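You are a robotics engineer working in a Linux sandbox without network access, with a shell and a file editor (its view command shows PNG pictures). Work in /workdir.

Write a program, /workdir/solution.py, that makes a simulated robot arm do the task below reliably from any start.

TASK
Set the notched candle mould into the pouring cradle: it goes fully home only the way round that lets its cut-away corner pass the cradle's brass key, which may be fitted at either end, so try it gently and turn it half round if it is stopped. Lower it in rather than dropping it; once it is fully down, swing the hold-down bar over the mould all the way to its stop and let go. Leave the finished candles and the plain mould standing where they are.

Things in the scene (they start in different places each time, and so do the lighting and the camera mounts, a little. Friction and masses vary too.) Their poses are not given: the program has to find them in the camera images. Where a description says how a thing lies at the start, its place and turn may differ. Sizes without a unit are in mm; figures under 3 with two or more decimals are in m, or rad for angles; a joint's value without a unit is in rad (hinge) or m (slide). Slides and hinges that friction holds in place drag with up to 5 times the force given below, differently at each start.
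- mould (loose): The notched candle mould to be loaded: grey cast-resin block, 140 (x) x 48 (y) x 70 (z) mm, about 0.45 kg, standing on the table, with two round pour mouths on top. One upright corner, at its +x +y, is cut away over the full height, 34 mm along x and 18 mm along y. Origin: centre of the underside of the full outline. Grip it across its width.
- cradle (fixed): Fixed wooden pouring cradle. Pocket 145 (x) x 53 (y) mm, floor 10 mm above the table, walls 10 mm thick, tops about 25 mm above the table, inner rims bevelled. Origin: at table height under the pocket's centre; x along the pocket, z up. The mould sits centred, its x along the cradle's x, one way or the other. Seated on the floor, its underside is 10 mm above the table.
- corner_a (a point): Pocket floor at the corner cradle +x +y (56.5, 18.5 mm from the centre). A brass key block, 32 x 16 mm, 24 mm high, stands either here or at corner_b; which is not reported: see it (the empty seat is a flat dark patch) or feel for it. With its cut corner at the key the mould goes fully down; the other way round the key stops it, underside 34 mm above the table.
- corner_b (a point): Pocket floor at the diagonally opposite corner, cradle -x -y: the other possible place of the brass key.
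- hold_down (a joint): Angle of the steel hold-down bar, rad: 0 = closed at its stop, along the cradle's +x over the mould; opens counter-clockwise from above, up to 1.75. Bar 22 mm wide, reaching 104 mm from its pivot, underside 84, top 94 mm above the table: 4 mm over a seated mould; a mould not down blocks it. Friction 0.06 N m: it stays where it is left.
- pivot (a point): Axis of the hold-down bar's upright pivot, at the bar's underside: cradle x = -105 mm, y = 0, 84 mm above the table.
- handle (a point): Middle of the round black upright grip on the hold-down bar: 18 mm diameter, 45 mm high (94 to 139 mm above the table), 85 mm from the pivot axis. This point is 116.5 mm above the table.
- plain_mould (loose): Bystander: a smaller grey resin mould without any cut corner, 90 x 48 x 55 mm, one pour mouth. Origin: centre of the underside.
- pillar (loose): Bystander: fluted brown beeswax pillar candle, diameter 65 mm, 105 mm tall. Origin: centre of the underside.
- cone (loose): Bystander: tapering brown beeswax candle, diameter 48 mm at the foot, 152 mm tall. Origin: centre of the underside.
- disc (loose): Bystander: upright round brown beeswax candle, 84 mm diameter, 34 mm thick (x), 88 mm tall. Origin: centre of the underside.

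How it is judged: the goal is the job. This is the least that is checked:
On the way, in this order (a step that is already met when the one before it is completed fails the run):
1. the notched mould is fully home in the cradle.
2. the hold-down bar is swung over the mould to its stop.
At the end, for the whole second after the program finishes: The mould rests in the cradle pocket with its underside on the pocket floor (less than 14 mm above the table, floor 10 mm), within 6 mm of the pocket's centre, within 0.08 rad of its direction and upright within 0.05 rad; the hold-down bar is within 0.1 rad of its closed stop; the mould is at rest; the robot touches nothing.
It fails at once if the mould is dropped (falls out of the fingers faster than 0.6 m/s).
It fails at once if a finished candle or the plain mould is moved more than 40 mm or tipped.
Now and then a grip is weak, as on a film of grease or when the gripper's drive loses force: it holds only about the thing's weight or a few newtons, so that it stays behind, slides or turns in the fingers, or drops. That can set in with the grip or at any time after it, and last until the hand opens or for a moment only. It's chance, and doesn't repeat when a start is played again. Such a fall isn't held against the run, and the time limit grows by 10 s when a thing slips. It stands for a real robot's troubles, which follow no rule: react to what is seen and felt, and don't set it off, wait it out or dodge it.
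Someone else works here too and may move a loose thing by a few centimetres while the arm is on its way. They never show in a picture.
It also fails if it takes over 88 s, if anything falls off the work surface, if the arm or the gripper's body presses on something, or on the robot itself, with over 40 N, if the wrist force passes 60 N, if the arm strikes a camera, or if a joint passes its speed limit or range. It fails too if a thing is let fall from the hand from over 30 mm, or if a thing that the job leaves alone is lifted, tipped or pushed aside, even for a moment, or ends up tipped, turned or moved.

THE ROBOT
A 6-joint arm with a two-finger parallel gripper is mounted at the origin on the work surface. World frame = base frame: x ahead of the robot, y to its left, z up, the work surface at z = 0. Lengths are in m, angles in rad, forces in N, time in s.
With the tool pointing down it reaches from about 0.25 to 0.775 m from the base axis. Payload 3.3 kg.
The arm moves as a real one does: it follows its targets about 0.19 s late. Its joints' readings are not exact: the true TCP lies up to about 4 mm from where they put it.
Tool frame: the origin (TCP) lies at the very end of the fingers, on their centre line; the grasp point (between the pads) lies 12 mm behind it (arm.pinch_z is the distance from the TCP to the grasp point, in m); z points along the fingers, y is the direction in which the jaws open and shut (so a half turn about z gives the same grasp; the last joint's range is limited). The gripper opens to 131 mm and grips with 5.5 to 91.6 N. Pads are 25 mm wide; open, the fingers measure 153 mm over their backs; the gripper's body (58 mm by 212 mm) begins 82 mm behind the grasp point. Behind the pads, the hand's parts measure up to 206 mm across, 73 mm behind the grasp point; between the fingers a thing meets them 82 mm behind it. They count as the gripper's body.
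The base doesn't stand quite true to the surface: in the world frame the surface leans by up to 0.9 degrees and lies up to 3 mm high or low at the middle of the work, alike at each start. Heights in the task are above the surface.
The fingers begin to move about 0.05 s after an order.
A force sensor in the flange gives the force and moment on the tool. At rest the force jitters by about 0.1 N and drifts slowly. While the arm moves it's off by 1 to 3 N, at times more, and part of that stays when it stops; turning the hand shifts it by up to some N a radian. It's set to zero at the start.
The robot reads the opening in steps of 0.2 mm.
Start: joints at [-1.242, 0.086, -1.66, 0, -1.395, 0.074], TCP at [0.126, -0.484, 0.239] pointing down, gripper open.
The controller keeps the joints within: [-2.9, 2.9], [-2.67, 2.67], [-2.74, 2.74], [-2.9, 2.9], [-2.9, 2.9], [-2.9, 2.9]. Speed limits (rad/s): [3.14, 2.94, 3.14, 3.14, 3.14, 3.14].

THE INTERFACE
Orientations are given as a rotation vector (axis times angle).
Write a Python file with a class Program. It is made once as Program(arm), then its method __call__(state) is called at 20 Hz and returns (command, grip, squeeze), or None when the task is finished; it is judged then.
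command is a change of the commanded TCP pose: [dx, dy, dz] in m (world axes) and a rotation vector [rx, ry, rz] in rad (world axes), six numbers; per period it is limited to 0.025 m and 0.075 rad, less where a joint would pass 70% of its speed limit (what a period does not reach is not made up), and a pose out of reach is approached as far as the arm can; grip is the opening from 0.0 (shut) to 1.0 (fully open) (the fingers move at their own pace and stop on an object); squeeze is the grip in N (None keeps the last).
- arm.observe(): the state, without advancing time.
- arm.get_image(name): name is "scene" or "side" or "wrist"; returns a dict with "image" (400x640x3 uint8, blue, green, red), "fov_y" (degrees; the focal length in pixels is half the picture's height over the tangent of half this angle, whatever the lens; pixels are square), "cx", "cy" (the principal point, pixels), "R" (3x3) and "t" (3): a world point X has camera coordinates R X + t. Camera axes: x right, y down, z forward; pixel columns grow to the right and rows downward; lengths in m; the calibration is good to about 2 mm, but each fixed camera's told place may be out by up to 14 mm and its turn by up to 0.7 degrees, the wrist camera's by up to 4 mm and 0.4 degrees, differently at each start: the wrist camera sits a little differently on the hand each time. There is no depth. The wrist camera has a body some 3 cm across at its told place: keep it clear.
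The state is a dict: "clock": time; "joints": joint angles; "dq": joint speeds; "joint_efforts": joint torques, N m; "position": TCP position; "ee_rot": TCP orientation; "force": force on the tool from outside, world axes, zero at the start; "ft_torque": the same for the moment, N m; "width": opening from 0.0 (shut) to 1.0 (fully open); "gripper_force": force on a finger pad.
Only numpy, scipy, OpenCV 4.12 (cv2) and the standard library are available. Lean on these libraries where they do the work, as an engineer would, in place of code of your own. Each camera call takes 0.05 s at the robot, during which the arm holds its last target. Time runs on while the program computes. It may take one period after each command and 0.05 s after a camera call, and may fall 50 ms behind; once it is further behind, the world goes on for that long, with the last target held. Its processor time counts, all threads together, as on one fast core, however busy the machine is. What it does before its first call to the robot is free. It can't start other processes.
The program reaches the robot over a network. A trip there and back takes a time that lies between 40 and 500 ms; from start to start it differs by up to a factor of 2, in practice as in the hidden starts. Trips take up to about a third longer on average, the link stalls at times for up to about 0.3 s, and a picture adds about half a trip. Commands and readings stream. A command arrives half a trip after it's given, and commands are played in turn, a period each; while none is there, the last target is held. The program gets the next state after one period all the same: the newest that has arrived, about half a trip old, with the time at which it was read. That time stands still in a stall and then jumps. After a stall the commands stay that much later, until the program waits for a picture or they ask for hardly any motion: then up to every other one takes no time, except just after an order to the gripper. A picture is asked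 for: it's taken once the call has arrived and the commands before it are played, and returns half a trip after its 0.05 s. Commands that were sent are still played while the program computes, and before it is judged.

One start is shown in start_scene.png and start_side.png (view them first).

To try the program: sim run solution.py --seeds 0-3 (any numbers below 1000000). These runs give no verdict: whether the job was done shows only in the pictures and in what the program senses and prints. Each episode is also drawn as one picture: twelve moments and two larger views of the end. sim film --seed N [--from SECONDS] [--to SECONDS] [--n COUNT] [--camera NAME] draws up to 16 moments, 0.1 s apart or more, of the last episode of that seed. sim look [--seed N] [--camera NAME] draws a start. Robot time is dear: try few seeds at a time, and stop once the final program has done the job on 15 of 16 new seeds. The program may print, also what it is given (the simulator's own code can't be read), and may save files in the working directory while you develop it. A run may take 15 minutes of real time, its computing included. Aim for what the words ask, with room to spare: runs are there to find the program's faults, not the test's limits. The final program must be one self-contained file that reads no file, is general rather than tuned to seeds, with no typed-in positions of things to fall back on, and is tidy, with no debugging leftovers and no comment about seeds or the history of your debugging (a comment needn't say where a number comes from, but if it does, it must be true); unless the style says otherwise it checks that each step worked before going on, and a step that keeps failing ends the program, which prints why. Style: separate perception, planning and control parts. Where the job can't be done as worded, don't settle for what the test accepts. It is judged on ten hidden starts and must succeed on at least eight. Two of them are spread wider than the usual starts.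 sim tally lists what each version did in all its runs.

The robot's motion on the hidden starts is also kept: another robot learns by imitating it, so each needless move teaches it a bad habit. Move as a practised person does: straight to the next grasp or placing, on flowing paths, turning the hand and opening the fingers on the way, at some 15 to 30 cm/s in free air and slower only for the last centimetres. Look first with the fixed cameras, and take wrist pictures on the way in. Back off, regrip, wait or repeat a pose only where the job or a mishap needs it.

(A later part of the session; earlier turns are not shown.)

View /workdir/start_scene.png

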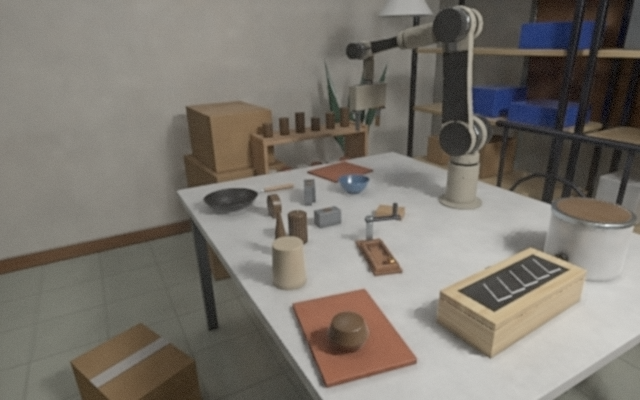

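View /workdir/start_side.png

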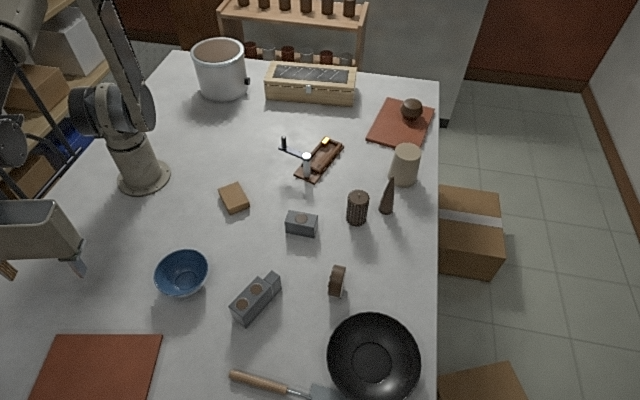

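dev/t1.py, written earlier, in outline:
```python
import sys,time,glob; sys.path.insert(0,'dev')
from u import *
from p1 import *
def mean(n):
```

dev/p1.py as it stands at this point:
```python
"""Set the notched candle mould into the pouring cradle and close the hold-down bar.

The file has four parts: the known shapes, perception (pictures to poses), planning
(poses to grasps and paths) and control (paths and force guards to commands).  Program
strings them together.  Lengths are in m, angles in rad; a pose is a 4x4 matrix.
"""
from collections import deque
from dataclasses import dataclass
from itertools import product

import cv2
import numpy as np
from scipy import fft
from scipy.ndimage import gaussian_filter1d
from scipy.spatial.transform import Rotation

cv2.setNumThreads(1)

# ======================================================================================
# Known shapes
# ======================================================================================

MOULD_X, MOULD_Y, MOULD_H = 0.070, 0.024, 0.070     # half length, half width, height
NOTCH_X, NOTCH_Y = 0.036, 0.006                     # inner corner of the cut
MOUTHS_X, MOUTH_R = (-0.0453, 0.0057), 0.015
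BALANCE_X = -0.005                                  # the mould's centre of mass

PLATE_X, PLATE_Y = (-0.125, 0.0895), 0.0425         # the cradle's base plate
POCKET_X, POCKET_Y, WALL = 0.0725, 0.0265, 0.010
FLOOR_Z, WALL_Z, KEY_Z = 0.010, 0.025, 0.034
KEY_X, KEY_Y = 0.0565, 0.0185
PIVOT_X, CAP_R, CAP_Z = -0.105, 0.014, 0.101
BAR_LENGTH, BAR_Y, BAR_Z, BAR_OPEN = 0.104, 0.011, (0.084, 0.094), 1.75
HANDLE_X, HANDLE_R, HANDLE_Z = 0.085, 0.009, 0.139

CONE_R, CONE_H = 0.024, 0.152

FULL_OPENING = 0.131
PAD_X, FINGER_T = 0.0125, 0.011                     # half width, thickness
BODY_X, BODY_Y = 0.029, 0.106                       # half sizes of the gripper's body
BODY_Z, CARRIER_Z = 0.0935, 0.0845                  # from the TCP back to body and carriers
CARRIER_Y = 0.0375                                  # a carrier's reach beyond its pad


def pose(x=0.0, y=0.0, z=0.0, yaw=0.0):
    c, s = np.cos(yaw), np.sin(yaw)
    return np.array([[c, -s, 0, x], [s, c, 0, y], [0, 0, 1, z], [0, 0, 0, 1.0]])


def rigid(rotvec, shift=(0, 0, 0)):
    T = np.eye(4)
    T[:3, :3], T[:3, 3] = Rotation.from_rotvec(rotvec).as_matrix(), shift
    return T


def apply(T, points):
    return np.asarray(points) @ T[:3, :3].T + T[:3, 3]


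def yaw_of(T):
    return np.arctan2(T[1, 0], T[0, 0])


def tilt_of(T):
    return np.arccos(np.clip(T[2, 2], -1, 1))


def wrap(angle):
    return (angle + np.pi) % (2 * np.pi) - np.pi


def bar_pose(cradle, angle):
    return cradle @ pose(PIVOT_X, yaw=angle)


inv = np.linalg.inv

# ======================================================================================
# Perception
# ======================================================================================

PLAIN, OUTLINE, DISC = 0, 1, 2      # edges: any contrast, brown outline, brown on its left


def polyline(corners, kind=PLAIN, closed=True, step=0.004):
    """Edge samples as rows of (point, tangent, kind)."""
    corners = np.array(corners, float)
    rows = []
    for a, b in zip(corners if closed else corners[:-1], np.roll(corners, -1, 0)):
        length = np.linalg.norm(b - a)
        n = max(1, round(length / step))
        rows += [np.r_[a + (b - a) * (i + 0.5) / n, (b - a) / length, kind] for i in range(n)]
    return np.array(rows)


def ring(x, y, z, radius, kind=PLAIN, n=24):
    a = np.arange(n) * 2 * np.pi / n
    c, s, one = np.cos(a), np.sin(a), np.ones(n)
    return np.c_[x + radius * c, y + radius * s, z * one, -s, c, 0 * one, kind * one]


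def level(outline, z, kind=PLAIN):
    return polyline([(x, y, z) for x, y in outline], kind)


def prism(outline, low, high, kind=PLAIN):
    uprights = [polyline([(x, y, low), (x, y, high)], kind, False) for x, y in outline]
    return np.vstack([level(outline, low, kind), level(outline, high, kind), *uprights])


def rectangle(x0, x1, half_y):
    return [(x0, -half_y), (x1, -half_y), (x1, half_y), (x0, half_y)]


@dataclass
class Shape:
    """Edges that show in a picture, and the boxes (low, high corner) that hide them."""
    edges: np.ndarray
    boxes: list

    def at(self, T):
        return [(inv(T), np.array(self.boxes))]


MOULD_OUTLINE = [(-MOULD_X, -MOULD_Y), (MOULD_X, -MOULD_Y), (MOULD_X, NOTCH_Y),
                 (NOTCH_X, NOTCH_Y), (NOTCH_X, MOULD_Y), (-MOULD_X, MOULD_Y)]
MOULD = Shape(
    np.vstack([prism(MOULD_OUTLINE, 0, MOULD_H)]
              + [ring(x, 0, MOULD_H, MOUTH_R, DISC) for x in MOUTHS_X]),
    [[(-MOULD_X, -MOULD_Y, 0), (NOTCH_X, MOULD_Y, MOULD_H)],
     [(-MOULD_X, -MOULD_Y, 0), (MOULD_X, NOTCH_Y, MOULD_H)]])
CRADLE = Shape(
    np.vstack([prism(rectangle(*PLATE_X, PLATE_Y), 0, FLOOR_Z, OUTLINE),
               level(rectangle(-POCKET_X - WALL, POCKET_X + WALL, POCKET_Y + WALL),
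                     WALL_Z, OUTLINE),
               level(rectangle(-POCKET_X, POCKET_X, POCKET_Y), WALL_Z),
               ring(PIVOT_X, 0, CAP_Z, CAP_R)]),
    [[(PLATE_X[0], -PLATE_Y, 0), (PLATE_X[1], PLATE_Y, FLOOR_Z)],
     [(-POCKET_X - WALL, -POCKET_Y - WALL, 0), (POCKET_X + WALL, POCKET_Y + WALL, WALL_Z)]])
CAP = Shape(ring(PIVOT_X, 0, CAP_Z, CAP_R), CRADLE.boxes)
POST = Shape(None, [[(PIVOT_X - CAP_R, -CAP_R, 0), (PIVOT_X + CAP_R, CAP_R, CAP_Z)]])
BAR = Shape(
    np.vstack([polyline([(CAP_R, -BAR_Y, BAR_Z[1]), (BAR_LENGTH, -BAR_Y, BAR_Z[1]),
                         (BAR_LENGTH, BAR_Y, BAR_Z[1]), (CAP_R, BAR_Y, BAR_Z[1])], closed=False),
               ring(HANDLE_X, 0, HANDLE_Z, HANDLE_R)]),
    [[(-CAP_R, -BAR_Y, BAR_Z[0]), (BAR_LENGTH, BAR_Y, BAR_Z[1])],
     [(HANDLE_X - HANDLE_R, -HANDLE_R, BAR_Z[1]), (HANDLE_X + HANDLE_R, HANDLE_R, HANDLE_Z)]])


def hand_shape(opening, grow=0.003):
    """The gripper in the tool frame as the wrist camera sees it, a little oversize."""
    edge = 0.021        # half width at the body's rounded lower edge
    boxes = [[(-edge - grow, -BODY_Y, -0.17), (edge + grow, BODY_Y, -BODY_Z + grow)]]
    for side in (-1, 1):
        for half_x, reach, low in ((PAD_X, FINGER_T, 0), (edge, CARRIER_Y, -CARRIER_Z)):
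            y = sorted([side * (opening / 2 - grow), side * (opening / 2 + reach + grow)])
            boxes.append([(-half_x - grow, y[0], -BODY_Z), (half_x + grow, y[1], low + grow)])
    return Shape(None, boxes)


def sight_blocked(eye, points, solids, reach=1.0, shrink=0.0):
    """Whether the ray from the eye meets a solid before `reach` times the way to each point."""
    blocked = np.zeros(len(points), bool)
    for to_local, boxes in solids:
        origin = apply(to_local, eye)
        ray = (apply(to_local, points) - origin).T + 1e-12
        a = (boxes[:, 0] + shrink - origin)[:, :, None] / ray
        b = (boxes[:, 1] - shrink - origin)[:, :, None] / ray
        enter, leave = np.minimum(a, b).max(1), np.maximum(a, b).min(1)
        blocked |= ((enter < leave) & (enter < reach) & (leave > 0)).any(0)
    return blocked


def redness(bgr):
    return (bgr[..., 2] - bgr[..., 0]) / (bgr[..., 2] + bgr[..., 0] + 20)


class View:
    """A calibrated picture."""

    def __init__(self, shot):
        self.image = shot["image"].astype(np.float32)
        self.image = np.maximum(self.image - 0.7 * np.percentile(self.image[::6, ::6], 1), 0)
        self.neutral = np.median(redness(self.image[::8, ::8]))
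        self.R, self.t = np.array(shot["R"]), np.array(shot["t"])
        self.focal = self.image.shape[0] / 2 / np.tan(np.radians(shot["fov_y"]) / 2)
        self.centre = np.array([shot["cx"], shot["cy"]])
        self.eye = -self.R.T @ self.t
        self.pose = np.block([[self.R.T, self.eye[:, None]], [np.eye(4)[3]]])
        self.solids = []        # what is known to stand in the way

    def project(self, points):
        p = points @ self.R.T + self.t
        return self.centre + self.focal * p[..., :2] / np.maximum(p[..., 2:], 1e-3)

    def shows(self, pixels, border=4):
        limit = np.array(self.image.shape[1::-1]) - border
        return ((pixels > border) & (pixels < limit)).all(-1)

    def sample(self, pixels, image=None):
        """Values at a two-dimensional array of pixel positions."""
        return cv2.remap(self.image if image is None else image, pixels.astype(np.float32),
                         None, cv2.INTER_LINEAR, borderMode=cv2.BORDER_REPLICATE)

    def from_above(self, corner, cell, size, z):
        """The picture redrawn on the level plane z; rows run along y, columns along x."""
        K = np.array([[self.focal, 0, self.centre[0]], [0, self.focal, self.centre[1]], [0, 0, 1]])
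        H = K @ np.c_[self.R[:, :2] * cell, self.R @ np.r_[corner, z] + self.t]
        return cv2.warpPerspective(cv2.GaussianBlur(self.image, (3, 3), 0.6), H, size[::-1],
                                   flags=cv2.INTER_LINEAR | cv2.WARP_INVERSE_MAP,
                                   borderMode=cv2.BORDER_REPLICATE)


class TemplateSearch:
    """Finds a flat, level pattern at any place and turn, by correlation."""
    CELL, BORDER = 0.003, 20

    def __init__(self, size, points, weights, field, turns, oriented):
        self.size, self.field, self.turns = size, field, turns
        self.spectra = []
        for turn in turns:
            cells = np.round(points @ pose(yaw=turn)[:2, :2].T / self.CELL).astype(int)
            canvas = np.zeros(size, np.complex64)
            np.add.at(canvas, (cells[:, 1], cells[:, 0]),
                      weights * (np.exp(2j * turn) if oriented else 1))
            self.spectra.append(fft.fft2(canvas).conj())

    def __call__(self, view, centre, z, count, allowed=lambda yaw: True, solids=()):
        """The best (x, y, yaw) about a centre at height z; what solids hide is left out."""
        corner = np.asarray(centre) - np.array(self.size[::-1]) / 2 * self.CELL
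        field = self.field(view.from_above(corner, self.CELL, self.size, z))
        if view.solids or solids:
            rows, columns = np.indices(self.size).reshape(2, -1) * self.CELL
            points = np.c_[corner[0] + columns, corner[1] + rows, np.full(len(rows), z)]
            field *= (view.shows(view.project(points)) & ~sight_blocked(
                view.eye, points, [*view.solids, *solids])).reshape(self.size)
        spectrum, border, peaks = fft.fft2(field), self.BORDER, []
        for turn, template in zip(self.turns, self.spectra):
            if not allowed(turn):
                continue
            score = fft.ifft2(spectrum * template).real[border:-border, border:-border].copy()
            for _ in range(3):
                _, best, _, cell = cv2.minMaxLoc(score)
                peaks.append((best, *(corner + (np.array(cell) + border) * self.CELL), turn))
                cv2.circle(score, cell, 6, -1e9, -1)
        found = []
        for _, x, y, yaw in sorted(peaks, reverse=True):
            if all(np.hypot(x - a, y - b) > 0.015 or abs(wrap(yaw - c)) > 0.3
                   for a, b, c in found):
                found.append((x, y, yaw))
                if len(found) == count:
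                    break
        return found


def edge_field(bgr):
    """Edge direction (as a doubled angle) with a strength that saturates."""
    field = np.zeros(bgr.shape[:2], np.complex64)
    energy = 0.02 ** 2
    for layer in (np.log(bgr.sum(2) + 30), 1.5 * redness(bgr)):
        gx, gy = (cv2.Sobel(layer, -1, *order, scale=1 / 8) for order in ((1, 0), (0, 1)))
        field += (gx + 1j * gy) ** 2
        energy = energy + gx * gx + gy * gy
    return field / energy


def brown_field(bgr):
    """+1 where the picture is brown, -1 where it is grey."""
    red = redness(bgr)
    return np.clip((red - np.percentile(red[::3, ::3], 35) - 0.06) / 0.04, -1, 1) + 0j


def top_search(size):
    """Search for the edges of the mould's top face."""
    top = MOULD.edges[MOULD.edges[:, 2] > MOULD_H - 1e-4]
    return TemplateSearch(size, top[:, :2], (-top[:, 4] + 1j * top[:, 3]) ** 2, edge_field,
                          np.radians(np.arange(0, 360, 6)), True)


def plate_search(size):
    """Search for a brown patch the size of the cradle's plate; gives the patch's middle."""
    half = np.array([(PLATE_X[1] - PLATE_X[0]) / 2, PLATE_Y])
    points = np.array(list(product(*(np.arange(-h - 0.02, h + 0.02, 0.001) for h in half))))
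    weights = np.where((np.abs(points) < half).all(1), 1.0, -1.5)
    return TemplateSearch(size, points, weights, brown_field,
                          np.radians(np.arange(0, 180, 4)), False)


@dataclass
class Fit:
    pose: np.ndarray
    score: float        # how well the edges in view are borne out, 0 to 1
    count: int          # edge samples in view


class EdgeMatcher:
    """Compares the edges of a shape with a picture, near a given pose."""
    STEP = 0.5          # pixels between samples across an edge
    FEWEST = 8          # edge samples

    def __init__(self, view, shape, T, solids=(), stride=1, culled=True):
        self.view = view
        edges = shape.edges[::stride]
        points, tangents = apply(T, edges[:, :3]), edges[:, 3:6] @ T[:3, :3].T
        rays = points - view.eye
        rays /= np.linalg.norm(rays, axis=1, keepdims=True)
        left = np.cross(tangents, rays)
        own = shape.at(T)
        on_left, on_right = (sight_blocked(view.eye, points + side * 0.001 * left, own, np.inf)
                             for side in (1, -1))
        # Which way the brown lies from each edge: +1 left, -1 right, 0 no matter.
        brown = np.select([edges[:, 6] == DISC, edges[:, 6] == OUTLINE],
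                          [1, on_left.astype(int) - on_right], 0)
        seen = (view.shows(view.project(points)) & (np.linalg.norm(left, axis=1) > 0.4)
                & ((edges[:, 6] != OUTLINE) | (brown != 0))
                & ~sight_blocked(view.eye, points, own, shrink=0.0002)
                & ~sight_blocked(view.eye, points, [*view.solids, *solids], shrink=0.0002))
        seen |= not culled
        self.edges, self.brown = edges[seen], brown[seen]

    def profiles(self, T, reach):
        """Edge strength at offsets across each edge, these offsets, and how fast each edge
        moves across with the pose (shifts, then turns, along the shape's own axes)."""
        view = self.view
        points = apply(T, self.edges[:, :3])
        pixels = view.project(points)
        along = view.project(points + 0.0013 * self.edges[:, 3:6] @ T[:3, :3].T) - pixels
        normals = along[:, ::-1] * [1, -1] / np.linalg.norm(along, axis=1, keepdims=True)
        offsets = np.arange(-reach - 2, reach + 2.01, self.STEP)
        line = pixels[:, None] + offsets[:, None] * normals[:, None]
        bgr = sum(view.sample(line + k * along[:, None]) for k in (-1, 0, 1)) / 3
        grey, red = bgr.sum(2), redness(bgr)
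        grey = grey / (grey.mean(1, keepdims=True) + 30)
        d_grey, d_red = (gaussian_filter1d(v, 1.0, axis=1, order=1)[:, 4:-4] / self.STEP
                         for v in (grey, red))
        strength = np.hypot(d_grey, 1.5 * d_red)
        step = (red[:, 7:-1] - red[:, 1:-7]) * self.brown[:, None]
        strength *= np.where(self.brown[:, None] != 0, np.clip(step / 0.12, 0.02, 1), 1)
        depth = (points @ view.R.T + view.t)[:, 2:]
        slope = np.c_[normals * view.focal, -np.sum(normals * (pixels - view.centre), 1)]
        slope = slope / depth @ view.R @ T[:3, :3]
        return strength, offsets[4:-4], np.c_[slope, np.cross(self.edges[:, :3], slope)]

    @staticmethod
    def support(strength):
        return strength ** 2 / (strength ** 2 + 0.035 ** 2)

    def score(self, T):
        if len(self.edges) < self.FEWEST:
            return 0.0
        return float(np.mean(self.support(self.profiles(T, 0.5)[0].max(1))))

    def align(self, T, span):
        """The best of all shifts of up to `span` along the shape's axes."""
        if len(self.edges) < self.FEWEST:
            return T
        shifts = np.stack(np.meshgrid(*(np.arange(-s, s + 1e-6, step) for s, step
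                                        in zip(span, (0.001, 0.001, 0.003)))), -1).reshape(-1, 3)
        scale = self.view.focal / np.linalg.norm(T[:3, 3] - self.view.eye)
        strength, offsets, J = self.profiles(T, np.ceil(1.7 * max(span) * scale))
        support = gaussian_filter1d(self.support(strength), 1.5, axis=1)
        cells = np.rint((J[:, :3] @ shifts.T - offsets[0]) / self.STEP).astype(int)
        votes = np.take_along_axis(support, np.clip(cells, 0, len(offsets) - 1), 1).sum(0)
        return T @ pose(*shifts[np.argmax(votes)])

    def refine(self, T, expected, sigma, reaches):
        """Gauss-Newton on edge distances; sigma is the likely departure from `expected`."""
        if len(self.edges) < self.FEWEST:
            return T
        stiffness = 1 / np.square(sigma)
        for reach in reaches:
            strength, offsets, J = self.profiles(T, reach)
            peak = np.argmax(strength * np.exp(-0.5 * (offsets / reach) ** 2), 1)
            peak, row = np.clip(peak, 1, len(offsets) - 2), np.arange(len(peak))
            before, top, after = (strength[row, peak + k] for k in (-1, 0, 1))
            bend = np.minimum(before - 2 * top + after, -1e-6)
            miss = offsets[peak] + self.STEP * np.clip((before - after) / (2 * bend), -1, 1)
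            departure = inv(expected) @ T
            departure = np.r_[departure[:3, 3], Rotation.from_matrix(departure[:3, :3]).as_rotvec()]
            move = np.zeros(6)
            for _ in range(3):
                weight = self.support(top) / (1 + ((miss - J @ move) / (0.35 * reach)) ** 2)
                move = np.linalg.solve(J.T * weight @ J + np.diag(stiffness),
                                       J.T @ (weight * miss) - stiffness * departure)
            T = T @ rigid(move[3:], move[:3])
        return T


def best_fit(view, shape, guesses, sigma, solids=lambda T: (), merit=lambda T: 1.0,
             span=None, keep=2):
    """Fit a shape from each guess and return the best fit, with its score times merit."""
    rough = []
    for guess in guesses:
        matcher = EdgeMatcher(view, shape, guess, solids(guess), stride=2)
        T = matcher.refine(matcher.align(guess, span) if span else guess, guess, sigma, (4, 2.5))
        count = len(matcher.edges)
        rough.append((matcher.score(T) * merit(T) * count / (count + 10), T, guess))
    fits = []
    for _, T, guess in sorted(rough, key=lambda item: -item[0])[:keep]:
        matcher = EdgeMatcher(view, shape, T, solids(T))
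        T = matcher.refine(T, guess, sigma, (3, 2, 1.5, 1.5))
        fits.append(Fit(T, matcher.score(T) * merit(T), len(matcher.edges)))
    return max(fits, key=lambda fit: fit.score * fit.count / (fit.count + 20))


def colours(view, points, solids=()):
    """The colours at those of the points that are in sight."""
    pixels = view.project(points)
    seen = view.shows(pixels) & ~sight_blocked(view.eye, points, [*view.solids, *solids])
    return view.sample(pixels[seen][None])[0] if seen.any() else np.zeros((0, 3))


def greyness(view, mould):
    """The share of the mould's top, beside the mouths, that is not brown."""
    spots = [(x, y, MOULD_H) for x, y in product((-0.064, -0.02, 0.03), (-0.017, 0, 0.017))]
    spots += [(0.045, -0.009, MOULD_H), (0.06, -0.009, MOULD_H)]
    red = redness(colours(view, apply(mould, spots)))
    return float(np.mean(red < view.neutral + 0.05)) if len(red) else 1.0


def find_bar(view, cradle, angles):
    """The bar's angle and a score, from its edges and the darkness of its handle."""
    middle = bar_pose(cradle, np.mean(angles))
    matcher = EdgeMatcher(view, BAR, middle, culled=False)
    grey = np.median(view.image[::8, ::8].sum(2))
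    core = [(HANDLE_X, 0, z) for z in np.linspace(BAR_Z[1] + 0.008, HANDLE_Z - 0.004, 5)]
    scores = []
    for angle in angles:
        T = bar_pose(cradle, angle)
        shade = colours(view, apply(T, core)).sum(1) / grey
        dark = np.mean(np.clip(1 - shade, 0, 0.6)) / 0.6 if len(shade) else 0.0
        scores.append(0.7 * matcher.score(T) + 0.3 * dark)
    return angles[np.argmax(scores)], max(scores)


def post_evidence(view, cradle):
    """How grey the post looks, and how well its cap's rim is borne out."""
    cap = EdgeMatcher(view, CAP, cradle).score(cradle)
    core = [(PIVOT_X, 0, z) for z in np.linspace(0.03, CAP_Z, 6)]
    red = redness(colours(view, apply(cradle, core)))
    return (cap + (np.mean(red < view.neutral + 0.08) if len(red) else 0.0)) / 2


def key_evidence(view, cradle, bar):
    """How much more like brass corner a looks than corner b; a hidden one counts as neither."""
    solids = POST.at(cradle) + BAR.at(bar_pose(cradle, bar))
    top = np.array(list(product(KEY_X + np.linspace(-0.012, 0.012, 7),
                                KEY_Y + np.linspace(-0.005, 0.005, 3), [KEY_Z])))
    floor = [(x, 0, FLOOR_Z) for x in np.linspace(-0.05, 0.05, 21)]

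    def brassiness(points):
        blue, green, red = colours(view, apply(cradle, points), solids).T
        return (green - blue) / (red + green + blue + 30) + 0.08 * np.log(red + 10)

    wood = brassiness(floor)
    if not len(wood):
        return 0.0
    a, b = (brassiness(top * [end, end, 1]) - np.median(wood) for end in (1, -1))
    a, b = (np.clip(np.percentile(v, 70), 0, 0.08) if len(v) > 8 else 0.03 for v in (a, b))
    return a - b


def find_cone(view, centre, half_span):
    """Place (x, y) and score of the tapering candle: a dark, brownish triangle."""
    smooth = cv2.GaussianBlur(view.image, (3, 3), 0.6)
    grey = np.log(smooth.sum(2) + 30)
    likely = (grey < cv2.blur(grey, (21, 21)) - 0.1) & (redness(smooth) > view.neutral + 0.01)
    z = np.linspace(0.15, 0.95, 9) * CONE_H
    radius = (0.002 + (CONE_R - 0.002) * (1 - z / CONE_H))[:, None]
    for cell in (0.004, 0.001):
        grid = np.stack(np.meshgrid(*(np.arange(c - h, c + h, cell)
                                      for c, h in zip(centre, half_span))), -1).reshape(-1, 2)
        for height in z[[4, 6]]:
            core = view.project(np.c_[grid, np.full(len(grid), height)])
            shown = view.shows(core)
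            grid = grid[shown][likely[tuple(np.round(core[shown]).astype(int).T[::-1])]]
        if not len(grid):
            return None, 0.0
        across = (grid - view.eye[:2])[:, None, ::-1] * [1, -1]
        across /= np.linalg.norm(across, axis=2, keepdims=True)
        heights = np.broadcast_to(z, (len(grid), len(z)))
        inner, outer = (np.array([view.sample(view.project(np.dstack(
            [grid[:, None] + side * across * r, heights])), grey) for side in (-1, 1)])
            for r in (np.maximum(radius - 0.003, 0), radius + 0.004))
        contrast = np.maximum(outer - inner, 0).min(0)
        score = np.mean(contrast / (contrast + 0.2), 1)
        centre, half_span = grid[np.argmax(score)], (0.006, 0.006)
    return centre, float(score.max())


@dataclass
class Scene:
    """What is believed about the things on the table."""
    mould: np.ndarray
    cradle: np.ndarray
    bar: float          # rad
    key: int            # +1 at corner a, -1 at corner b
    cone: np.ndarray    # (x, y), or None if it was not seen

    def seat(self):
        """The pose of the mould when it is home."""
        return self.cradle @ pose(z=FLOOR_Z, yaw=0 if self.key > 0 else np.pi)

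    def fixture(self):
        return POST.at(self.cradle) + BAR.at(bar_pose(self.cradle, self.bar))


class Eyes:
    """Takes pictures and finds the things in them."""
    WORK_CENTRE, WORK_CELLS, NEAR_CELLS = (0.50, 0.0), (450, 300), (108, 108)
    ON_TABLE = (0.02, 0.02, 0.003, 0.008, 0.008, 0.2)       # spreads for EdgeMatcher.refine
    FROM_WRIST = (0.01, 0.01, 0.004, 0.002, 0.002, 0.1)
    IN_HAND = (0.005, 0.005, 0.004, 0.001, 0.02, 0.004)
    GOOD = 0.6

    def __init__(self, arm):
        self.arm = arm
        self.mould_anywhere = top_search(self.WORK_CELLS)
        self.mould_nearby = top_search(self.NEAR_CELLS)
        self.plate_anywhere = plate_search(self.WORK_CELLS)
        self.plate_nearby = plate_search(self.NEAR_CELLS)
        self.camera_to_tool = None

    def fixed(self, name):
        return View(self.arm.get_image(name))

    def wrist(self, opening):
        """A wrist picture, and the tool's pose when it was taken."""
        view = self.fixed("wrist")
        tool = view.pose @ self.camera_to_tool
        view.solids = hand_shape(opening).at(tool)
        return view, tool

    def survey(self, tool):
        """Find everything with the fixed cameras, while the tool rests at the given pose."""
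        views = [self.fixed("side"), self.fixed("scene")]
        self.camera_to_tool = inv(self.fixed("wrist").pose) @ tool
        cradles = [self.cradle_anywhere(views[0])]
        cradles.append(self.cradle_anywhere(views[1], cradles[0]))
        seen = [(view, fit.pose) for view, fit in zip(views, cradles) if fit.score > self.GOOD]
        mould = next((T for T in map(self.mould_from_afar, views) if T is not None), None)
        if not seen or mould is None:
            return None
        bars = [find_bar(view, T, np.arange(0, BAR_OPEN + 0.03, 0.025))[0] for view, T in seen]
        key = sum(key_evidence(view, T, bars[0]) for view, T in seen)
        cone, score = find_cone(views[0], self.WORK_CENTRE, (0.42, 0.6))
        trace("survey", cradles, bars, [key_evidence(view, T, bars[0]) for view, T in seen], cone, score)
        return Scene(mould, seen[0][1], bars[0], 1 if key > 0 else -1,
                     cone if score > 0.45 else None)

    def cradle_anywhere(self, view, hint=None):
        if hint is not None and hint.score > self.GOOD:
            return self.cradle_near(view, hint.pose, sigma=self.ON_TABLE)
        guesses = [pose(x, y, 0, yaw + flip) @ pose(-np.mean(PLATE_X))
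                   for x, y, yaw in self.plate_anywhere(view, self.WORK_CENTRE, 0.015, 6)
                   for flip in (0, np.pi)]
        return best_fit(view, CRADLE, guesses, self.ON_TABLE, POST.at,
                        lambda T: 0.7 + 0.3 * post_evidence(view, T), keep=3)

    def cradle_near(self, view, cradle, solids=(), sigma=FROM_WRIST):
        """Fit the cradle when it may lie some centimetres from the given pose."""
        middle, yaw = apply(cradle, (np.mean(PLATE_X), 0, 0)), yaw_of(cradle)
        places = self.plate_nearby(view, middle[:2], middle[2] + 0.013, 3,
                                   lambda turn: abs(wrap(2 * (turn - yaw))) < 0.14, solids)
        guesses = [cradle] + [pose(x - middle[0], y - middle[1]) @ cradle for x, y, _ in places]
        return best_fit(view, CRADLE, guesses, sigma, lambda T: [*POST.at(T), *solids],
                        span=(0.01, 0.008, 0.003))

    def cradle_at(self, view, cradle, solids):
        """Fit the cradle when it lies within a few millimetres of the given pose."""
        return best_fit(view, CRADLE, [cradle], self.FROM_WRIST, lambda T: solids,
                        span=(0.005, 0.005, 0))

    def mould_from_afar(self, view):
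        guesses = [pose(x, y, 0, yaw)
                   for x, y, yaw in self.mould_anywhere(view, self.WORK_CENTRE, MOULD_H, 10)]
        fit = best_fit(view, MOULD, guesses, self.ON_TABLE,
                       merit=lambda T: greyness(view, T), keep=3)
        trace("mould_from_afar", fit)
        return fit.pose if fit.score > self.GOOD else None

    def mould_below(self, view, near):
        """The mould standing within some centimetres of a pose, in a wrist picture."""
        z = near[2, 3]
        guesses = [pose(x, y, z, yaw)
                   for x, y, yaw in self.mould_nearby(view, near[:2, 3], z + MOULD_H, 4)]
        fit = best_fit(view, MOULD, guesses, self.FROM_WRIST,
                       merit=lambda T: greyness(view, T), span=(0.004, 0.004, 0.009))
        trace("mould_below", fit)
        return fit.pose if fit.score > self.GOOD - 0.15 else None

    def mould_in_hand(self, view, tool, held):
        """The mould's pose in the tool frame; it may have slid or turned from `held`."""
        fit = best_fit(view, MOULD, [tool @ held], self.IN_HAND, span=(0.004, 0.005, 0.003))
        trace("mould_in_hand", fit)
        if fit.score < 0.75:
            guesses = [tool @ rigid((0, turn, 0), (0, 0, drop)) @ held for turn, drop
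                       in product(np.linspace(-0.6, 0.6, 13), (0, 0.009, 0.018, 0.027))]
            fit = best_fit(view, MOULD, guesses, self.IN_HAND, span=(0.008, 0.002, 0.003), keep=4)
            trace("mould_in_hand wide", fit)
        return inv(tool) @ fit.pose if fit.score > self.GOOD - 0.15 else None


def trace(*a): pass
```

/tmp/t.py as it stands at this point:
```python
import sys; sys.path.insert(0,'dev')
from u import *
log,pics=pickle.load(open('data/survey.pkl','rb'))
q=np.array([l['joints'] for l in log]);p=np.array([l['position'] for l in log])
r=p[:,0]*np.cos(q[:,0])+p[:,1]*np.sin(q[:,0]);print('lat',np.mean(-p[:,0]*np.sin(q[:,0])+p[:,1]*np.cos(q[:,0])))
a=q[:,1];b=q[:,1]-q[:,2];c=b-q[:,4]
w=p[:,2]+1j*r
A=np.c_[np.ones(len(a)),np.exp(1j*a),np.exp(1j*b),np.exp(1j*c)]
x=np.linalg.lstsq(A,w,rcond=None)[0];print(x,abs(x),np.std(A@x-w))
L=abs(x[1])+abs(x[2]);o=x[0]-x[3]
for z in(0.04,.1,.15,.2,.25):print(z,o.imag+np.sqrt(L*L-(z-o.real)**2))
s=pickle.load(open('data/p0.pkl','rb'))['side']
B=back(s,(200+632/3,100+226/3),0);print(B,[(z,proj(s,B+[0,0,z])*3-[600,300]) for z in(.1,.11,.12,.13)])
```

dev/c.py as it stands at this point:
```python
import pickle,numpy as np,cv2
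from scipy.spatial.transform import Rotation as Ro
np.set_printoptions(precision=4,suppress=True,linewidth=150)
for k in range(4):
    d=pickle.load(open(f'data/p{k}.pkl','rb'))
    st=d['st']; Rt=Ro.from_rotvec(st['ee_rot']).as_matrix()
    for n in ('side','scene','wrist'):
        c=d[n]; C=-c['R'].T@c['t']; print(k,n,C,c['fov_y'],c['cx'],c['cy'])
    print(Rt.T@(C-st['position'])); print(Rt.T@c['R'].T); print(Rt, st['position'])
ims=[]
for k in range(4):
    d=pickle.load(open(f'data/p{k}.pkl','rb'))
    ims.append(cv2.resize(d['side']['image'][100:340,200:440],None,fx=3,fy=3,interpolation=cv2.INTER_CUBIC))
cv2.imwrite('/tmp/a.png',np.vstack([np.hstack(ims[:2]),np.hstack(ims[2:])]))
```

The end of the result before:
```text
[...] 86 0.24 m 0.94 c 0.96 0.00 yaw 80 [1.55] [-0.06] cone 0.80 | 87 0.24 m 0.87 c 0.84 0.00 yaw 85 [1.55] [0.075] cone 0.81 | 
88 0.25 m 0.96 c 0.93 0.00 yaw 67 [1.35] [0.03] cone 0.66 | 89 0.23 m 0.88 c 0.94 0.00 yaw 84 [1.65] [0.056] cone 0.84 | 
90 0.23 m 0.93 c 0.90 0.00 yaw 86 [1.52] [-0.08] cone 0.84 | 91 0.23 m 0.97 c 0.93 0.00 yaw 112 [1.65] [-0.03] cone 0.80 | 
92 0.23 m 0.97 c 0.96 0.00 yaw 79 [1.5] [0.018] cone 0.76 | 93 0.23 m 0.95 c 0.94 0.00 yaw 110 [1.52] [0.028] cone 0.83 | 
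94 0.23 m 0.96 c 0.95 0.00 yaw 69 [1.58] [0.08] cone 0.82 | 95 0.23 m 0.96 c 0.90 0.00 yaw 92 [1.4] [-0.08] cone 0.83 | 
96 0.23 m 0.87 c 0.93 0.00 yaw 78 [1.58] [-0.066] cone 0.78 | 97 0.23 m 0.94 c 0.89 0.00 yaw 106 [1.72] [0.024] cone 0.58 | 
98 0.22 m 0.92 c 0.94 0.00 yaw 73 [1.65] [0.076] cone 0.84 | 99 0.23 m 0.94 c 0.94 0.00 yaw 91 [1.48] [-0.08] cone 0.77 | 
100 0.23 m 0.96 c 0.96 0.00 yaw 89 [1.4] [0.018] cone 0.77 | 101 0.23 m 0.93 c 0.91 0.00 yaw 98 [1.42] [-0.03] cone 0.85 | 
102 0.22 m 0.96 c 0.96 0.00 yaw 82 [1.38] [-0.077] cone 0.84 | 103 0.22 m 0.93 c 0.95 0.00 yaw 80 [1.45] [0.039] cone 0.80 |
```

```bash
cd /workdir; python3 - <<'E'
s=open('dev/p1.py').read()
a=s.index('    def brassiness');b=s.index('def find_cone')
s=s[:a]+'''    wood = colours(view, apply(cradle, floor), solids)
    if not len(wood):
        return 0.0
    wood = np.median(wood, 0)

    def yellowness(bgr):
        return bgr @ [-1, 2, -1] / (bgr.sum(-1) + 30)

    def brassiness(end):
        bgr = colours(view, apply(cradle, top * [end, end, 1]), solids)
        if len(bgr) < 9:
            return 0.035
        gleam = np.clip(np.log((bgr[:, 2] + 10) / (wood[2] + 10)) - 0.3, 0, 0.5)
        coloured = np.clip((redness(bgr) - view.neutral - 0.04) / 0.1, 0, 1)
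        return np.percentile(coloured * (yellowness(bgr) - yellowness(wood) + 0.1 * gleam), 70)

    return brassiness(1) - brassiness(-1)


'''+s[b:]
open('dev/p1.py','w').write(s)
E
cat > /tmp/t.py <<'E'
import sys,time; sys.path.insert(0,'dev')
from t1 import *
log,pics=pickle.load(open('data/survey.pkl','rb'))
out=[]
for p in pics[2:4]:
  v=View(p)
  for z in (-.008,.0025):
    T=pose(.5235,-.2706,z,np.radians(120.6)); f=best_fit(v,MOULD,[T],Eyes.FROM_WRIST,span=(.004,.004,0)); print(f.pose[:3,3],f.score)
    im=cv2.resize(p['image'],None,fx=5,fy=5,interpolation=cv2.INTER_CUBIC); draw(im,v,MOULD,f.pose,(0,255,0),5); out.append(im[600:1520,1140:1580])
cv2.imwrite('/tmp/a.png',np.hstack(out))
E
export OMP_NUM_THREADS=1 OPENBLAS_NUM_THREADS=1; python3 /tmp/t.py; python3 dev/t2.py | sed -E 's/^([0-9]+).*\] (\[.*\]) cone.*/\1\2/' | tr '\n' ' '
```

View /tmp/a.png

```text
[ 0.5247 -0.2679 -0.0073] 0.913714587688446
[ 0.5237 -0.2703  0.0026] 0.8721740245819092
[ 0.5241 -0.2677 -0.0077] 0.9194484353065491
[ 0.5235 -0.2707  0.0038] 0.9381306767463684
0[-0.077 -0.048] 1[-0.056 -0.039] 2[-0.046 -0.034] 3[-0.048 -0.047] 4[-0.078 -0.027] 5[0.078 0.042] 6[-0.032 -0.04 ] 7[-0.067 -0.058] 8[ 0.058 -0.001] 9[0.055 0.045] 10[-0.053 -0.051] 11[0.075 0.045] 12[0.056 0.037] 13[0.064 0.049] 14[0.072 0.049] 15[0.013 0.051] 16[ 0.083 -0.   ] 17[-0.061 -0.034] 18[-0.085 -0.032] 19[-0.056 -0.035] 20[0.038 0.018] 21[-0.064 -0.052] 22[-0.076 -0.011] 23[-0.071 -0.023] 24[0.064 0.029] 25[-0.074 -0.026] 26[0.052 0.05 ] 27[-0.061 -0.019] 28[0.062 0.001] 29[0.027 0.013] 30[-0.069 -0.034] 31[-0.009 -0.013] 32[0.051 0.056] 33[0.067 0.029] 34[0.062 0.04 ] 35[0.044 0.07 ] 36[-0.06 -0.01] 37[-0.039 -0.01 ] 38[-0.023 -0.025] 39[0.095 0.026] 40[-0.049 -0.019] 41[-0.041 -0.041] 42[0.047 0.023] 43[-0.071 -0.035] 44[-0.037 -0.02 ] 45[0.089 0.049] 46[-0.044 -0.048] 47[0.049 0.029] 48[0.001 0.055] 49[0.069 0.013] 50[-0.079 -0.034] 51[0.093 0.042] 52[0.058] 53[0.074] 54[-0.033] 55[0.01] 56[0.083] 57[-0.061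] 58[0.065] 59[0.029] 60[0.053] 61[-0.074] 62[-0.049] 63[-0.035] 64[-0.029] 65[0.038] 66[-0.061] 67[-0.003] 68[0.066] 69[-0.069] 70[0.032] 71[-0.079] 72[-0.035] 73[-0.07] 74[-0.08] 75[-0.076] 76[-0.028] 77[-0.084] 78[0.05] 79[-0.07] 80[-0.082] 81[0.093] 82[-0.01] 83[-0.035] 84[0.007] 85[0.045] 86[-0.019] 87[0.072] 88[0.049] 89[0.021] 90[-0.083] 91[-0.035] 92[0.072] 93[0.049] 94[0.081] 95[-0.058] 96[-0.027] 97[0.021] 98[0.073] 99[-0.112] 100[0.053] 101[-0.035] 102[-0.075] 103[0.054]
```

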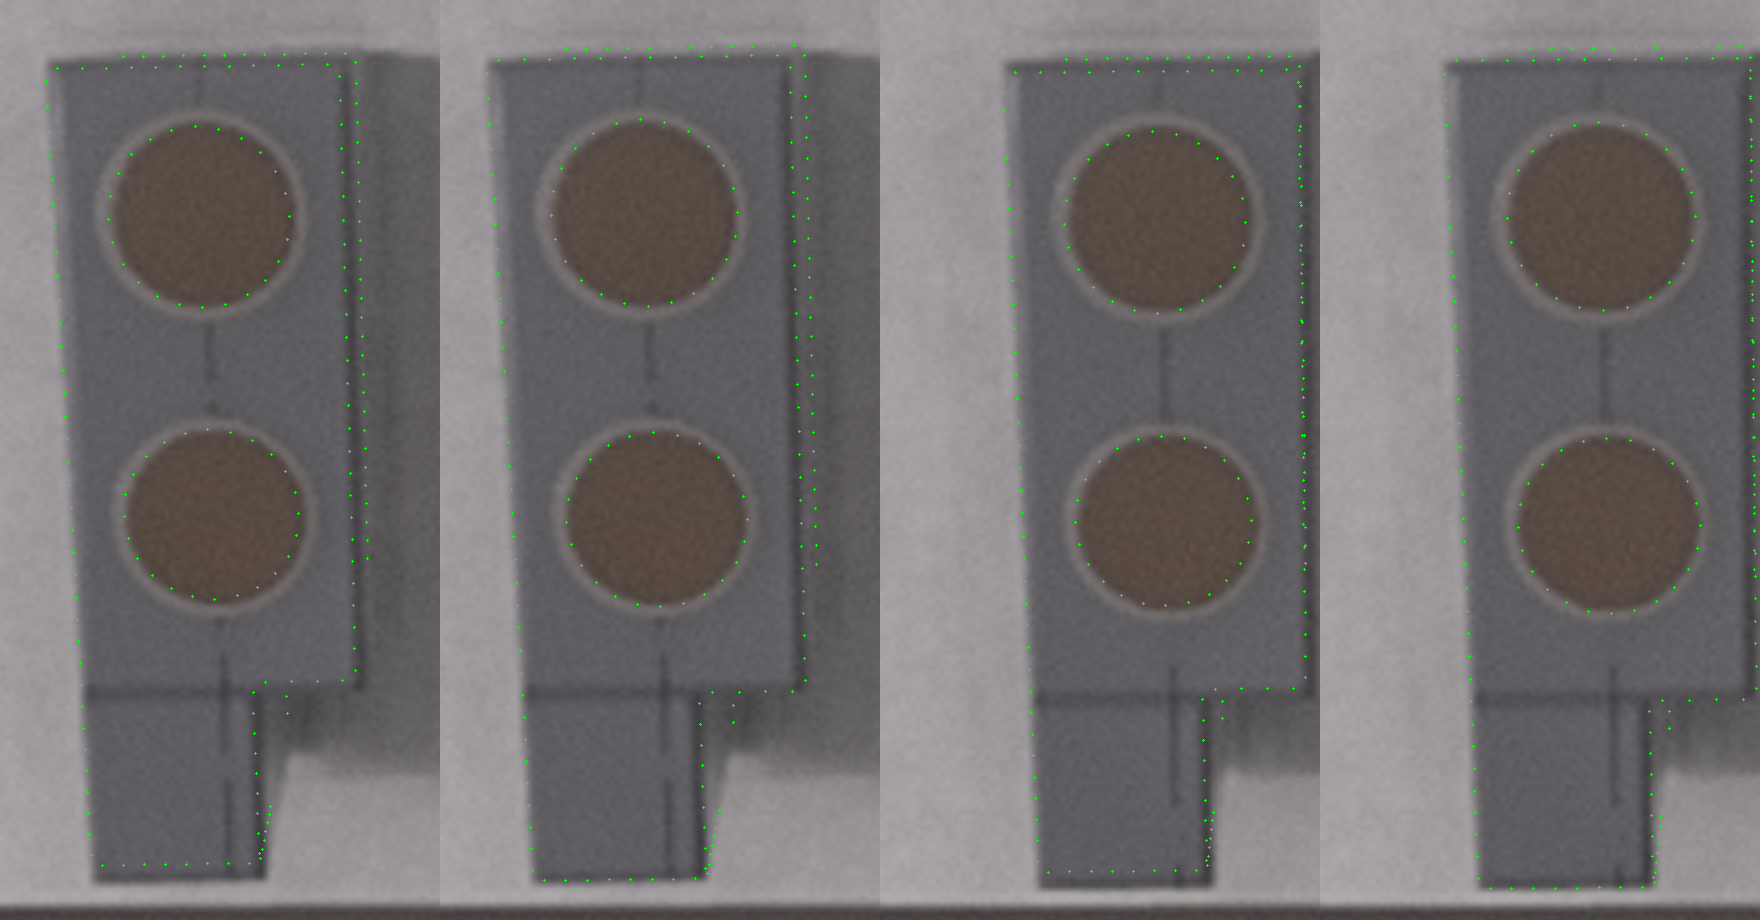

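```bash
cd /workdir; python3 - <<'E'
s=open('dev/p1.py').read()
s=s.replace("        self.neutral = np.median(redness(self.image[::8, ::8]))\n","")
s=s.replace("        self.solids = []        # what is known to stand in the way\n","""        self.solids = []        # what is known to stand in the way
        pixels = self.project(TABLE_SPOTS)
        table = np.median(self.sample(pixels[self.shows(pixels)][None])[0], 0)
        self.neutral, self.brightness = redness(table), table.sum()
""")
s=s.replace("class View:","TABLE_SPOTS = np.array(list(product(np.arange(0, 0.9, 0.02), np.arange(-0.8, 0.8, 0.02), [0])))\n\n\nclass View:")
s=s.replace("    grey = np.median(view.image[::8, ::8].sum(2))\n","").replace(".sum(1) / grey",".sum(1) / view.brightness")
s=s.replace("support = gaussian_filter1d(self.support(strength), 1.5, axis=1)","""rival = maximum_filter1d(strength, 13, axis=1) + 1e-6
        support = gaussian_filter1d(self.support(strength) * strength / rival, 1.0, axis=1)""")
s=s.replace("import gaussian_filter1d","import gaussian_filter1d, maximum_filter1d")
s=s.replace("MOUTH_R, DISC) for","MOUTH_R, DISC, 40) for")
s=s.replace("""        return np.percentile(coloured * (yellowness(bgr) - yellowness(wood) + 0.1 * gleam), 70)""","""        coloured[bgr[:, 2] > 0.45 * view.brightness] = 1
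        return np.percentile(coloured * (yellowness(bgr) - yellowness(wood) + 0.1 * gleam), 70)""")
open('dev/p1.py','w').write(s)
E
export OMP_NUM_THREADS=1 OPENBLAS_NUM_THREADS=1; python3 dev/t3.py;  python3 dev/t2.py > /tmp/o; sed -E 's/^([0-9]+).*\] (\[.*\]) cone.*/\1\2/' /tmp/o| tr '\n' ' '; for c in 4 6 7; do awk -v c=$c 'NR<52||c!=7{print $c}' /tmp/o | sort -n | head -4 | tr '\n' ' '; echo; done;  awk '{print $NF}' /tmp/o | sort -n | head -3
```

```text
[ 524.3 -281.3   -2.7   -0.1    0.1  120.3] [535.7 189.7  -2.2  -0.1   0.3 110. ]
m_moving [ 524.3 -268.6   -4.3   -0.1   -0.   120.1] 0.9104862213134766 0.03539661599999988
m_high [ 523.5 -270.4    1.7    0.1   -0.   120.5] 0.944603443145752 0.03573852700000035
c0 [532.1 200.    4.9  -0.    0.2 110.7] 0.9568471908569336 280 (np.float64(1.5850000000000002), np.float32(0.8942734)) 0.04836624099999964
c1 [532.7 199.9   4.2  -0.    0.2 110.3] 0.9679967761039734 267 (np.float64(1.6000000000000003), np.float32(0.8242632)) 0.05018762100000007
c2 [533.2 199.1   3.   -0.1   0.3 110.3] 0.9507598876953125 207 (np.float64(1.9600000000000006), 0.17496701776981352) 0.04811792100000023
c3 [533.3 200.2   1.3  -0.1   0.2 110.4] 0.9467217326164246 168 (np.float64(1.6000000000000003), np.float32(0.7653804)) 0.04707722099999989
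m_low [ 523.7 -270.9    2.8    0.1   -0.   120.5] 0.9681545495986938 0.03645128600000014
m_open [ 523.8 -271.1    3.1    0.1    0.   120.6] 0.9692322015762329 0.036176116000000036
m_grip held [ -14.1   -2.4   45.7 -179.9   -0.1  179.5] [0.9546941518783569] 0.008318205999999773
m_up held [ -14.2   -2.5   45.9 -179.9   -0.   179.5] [0.9605087041854858] 0.008301336999999798
held_c held [ -14.1   -2.4   45.8 -179.9   -0.1  179.5] [0.9214488863945007] 0.007489646999999877
held_c [533.4 199.3   2.3  -0.1   0.2 110.2] 0.9171916842460632 110 (np.float64(1.3900000000000001), np.float32(0.80595744)) 0.043835493
held_low held [ -14.2   -2.6   47.  -179.9   -0.2  179.5] [0.9177635312080383] 0.008416406999999904
held_low [533.3 198.9   2.5  -0.1   0.2 110.5] 0.8849135041236877 100 (np.float64(1.3900000000000001), np.float32(0.8312471)) 0.04303165299999989
touch held [ -11.9   -2.4   45.8 -179.9   -2.2  179.5] [0.9155341982841492] 0.008601147000000253
touch [533.7 199.1   2.9  -0.1   0.2 110.2] 0.8813890218734741 98 (np.float64(1.3900000000000001), np.float32(0.80958253)) 0.04324123300000027
0[-0.1   -0.048] 1[-0.093 -0.037] 2[-0.046 -0.03 ] 3[-0.124 -0.048] 4[-0.094 -0.035] 5[0.089 0.042] 6[-0.032 -0.034] 7[-0.067 -0.057] 8[0.058 0.004] 9[0.055 0.045] 10[-0.053 -0.042] 11[0.081 0.045] 12[0.056 0.037] 13[0.109 0.046] 14[0.072 0.049] 15[0.074 0.048] 16[0.084 0.005] 17[-0.098 -0.034] 18[-0.109 -0.032] 19[-0.057 -0.035] 20[0.039 0.024] 21[-0.094 -0.049] 22[-0.078 -0.038] 23[-0.08  -0.028] 24[0.064 0.033] 25[-0.077 -0.025] 26[0.057 0.053] 27[-0.061 -0.029] 28[0.111 0.011] 29[0.027 0.013] 30[-0.069 -0.032] 31[-0.01  -0.013] 32[0.051 0.056] 33[0.079 0.029] 34[0.062 0.038] 35[0.053 0.07 ] 36[-0.06 -0.01] 37[-0.039 -0.02 ] 38[-0.02  -0.025] 39[0.095 0.023] 40[-0.064 -0.018] 41[-0.094 -0.041] 42[0.116 0.022] 43[-0.071 -0.031] 44[-0.037  0.002] 45[0.092 0.051] 46[-0.093 -0.047] 47[0.053 0.027] 48[0.068 0.056] 49[0.07  0.015] 50[-0.082 -0.034] 51[0.093 0.051] 52[0.058] 53[0.126] 54[-0.035] 55[0.105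] 56[0.123] 57[-0.061] 58[0.065] 59[0.029] 60[0.053] 61[-0.074] 62[-0.115] 63[-0.035] 64[-0.029] 65[0.038] 66[-0.059] 67[0.043] 68[0.066] 69[-0.107] 70[0.032] 71[-0.079] 72[-0.026] 73[-0.095] 74[-0.08] 75[-0.076] 76[-0.029] 77[-0.083] 78[0.051] 79[-0.068] 80[-0.15] 81[0.113] 82[-0.092] 83[-0.035] 84[0.112] 85[0.045] 86[-0.101] 87[0.075] 88[0.049] 89[0.102] 90[-0.098] 91[-0.033] 92[0.072] 93[0.049] 94[0.082] 95[-0.09] 96[-0.103] 97[0.029] 98[0.096] 99[-0.131] 100[0.053] 101[-0.035] 102[-0.078] 103[0.054] 0.72 0.75 0.76 0.76 
0.76 0.83 0.84 0.84 
0.67 0.71 0.73 0.74 
0.58
0.62
0.66
```

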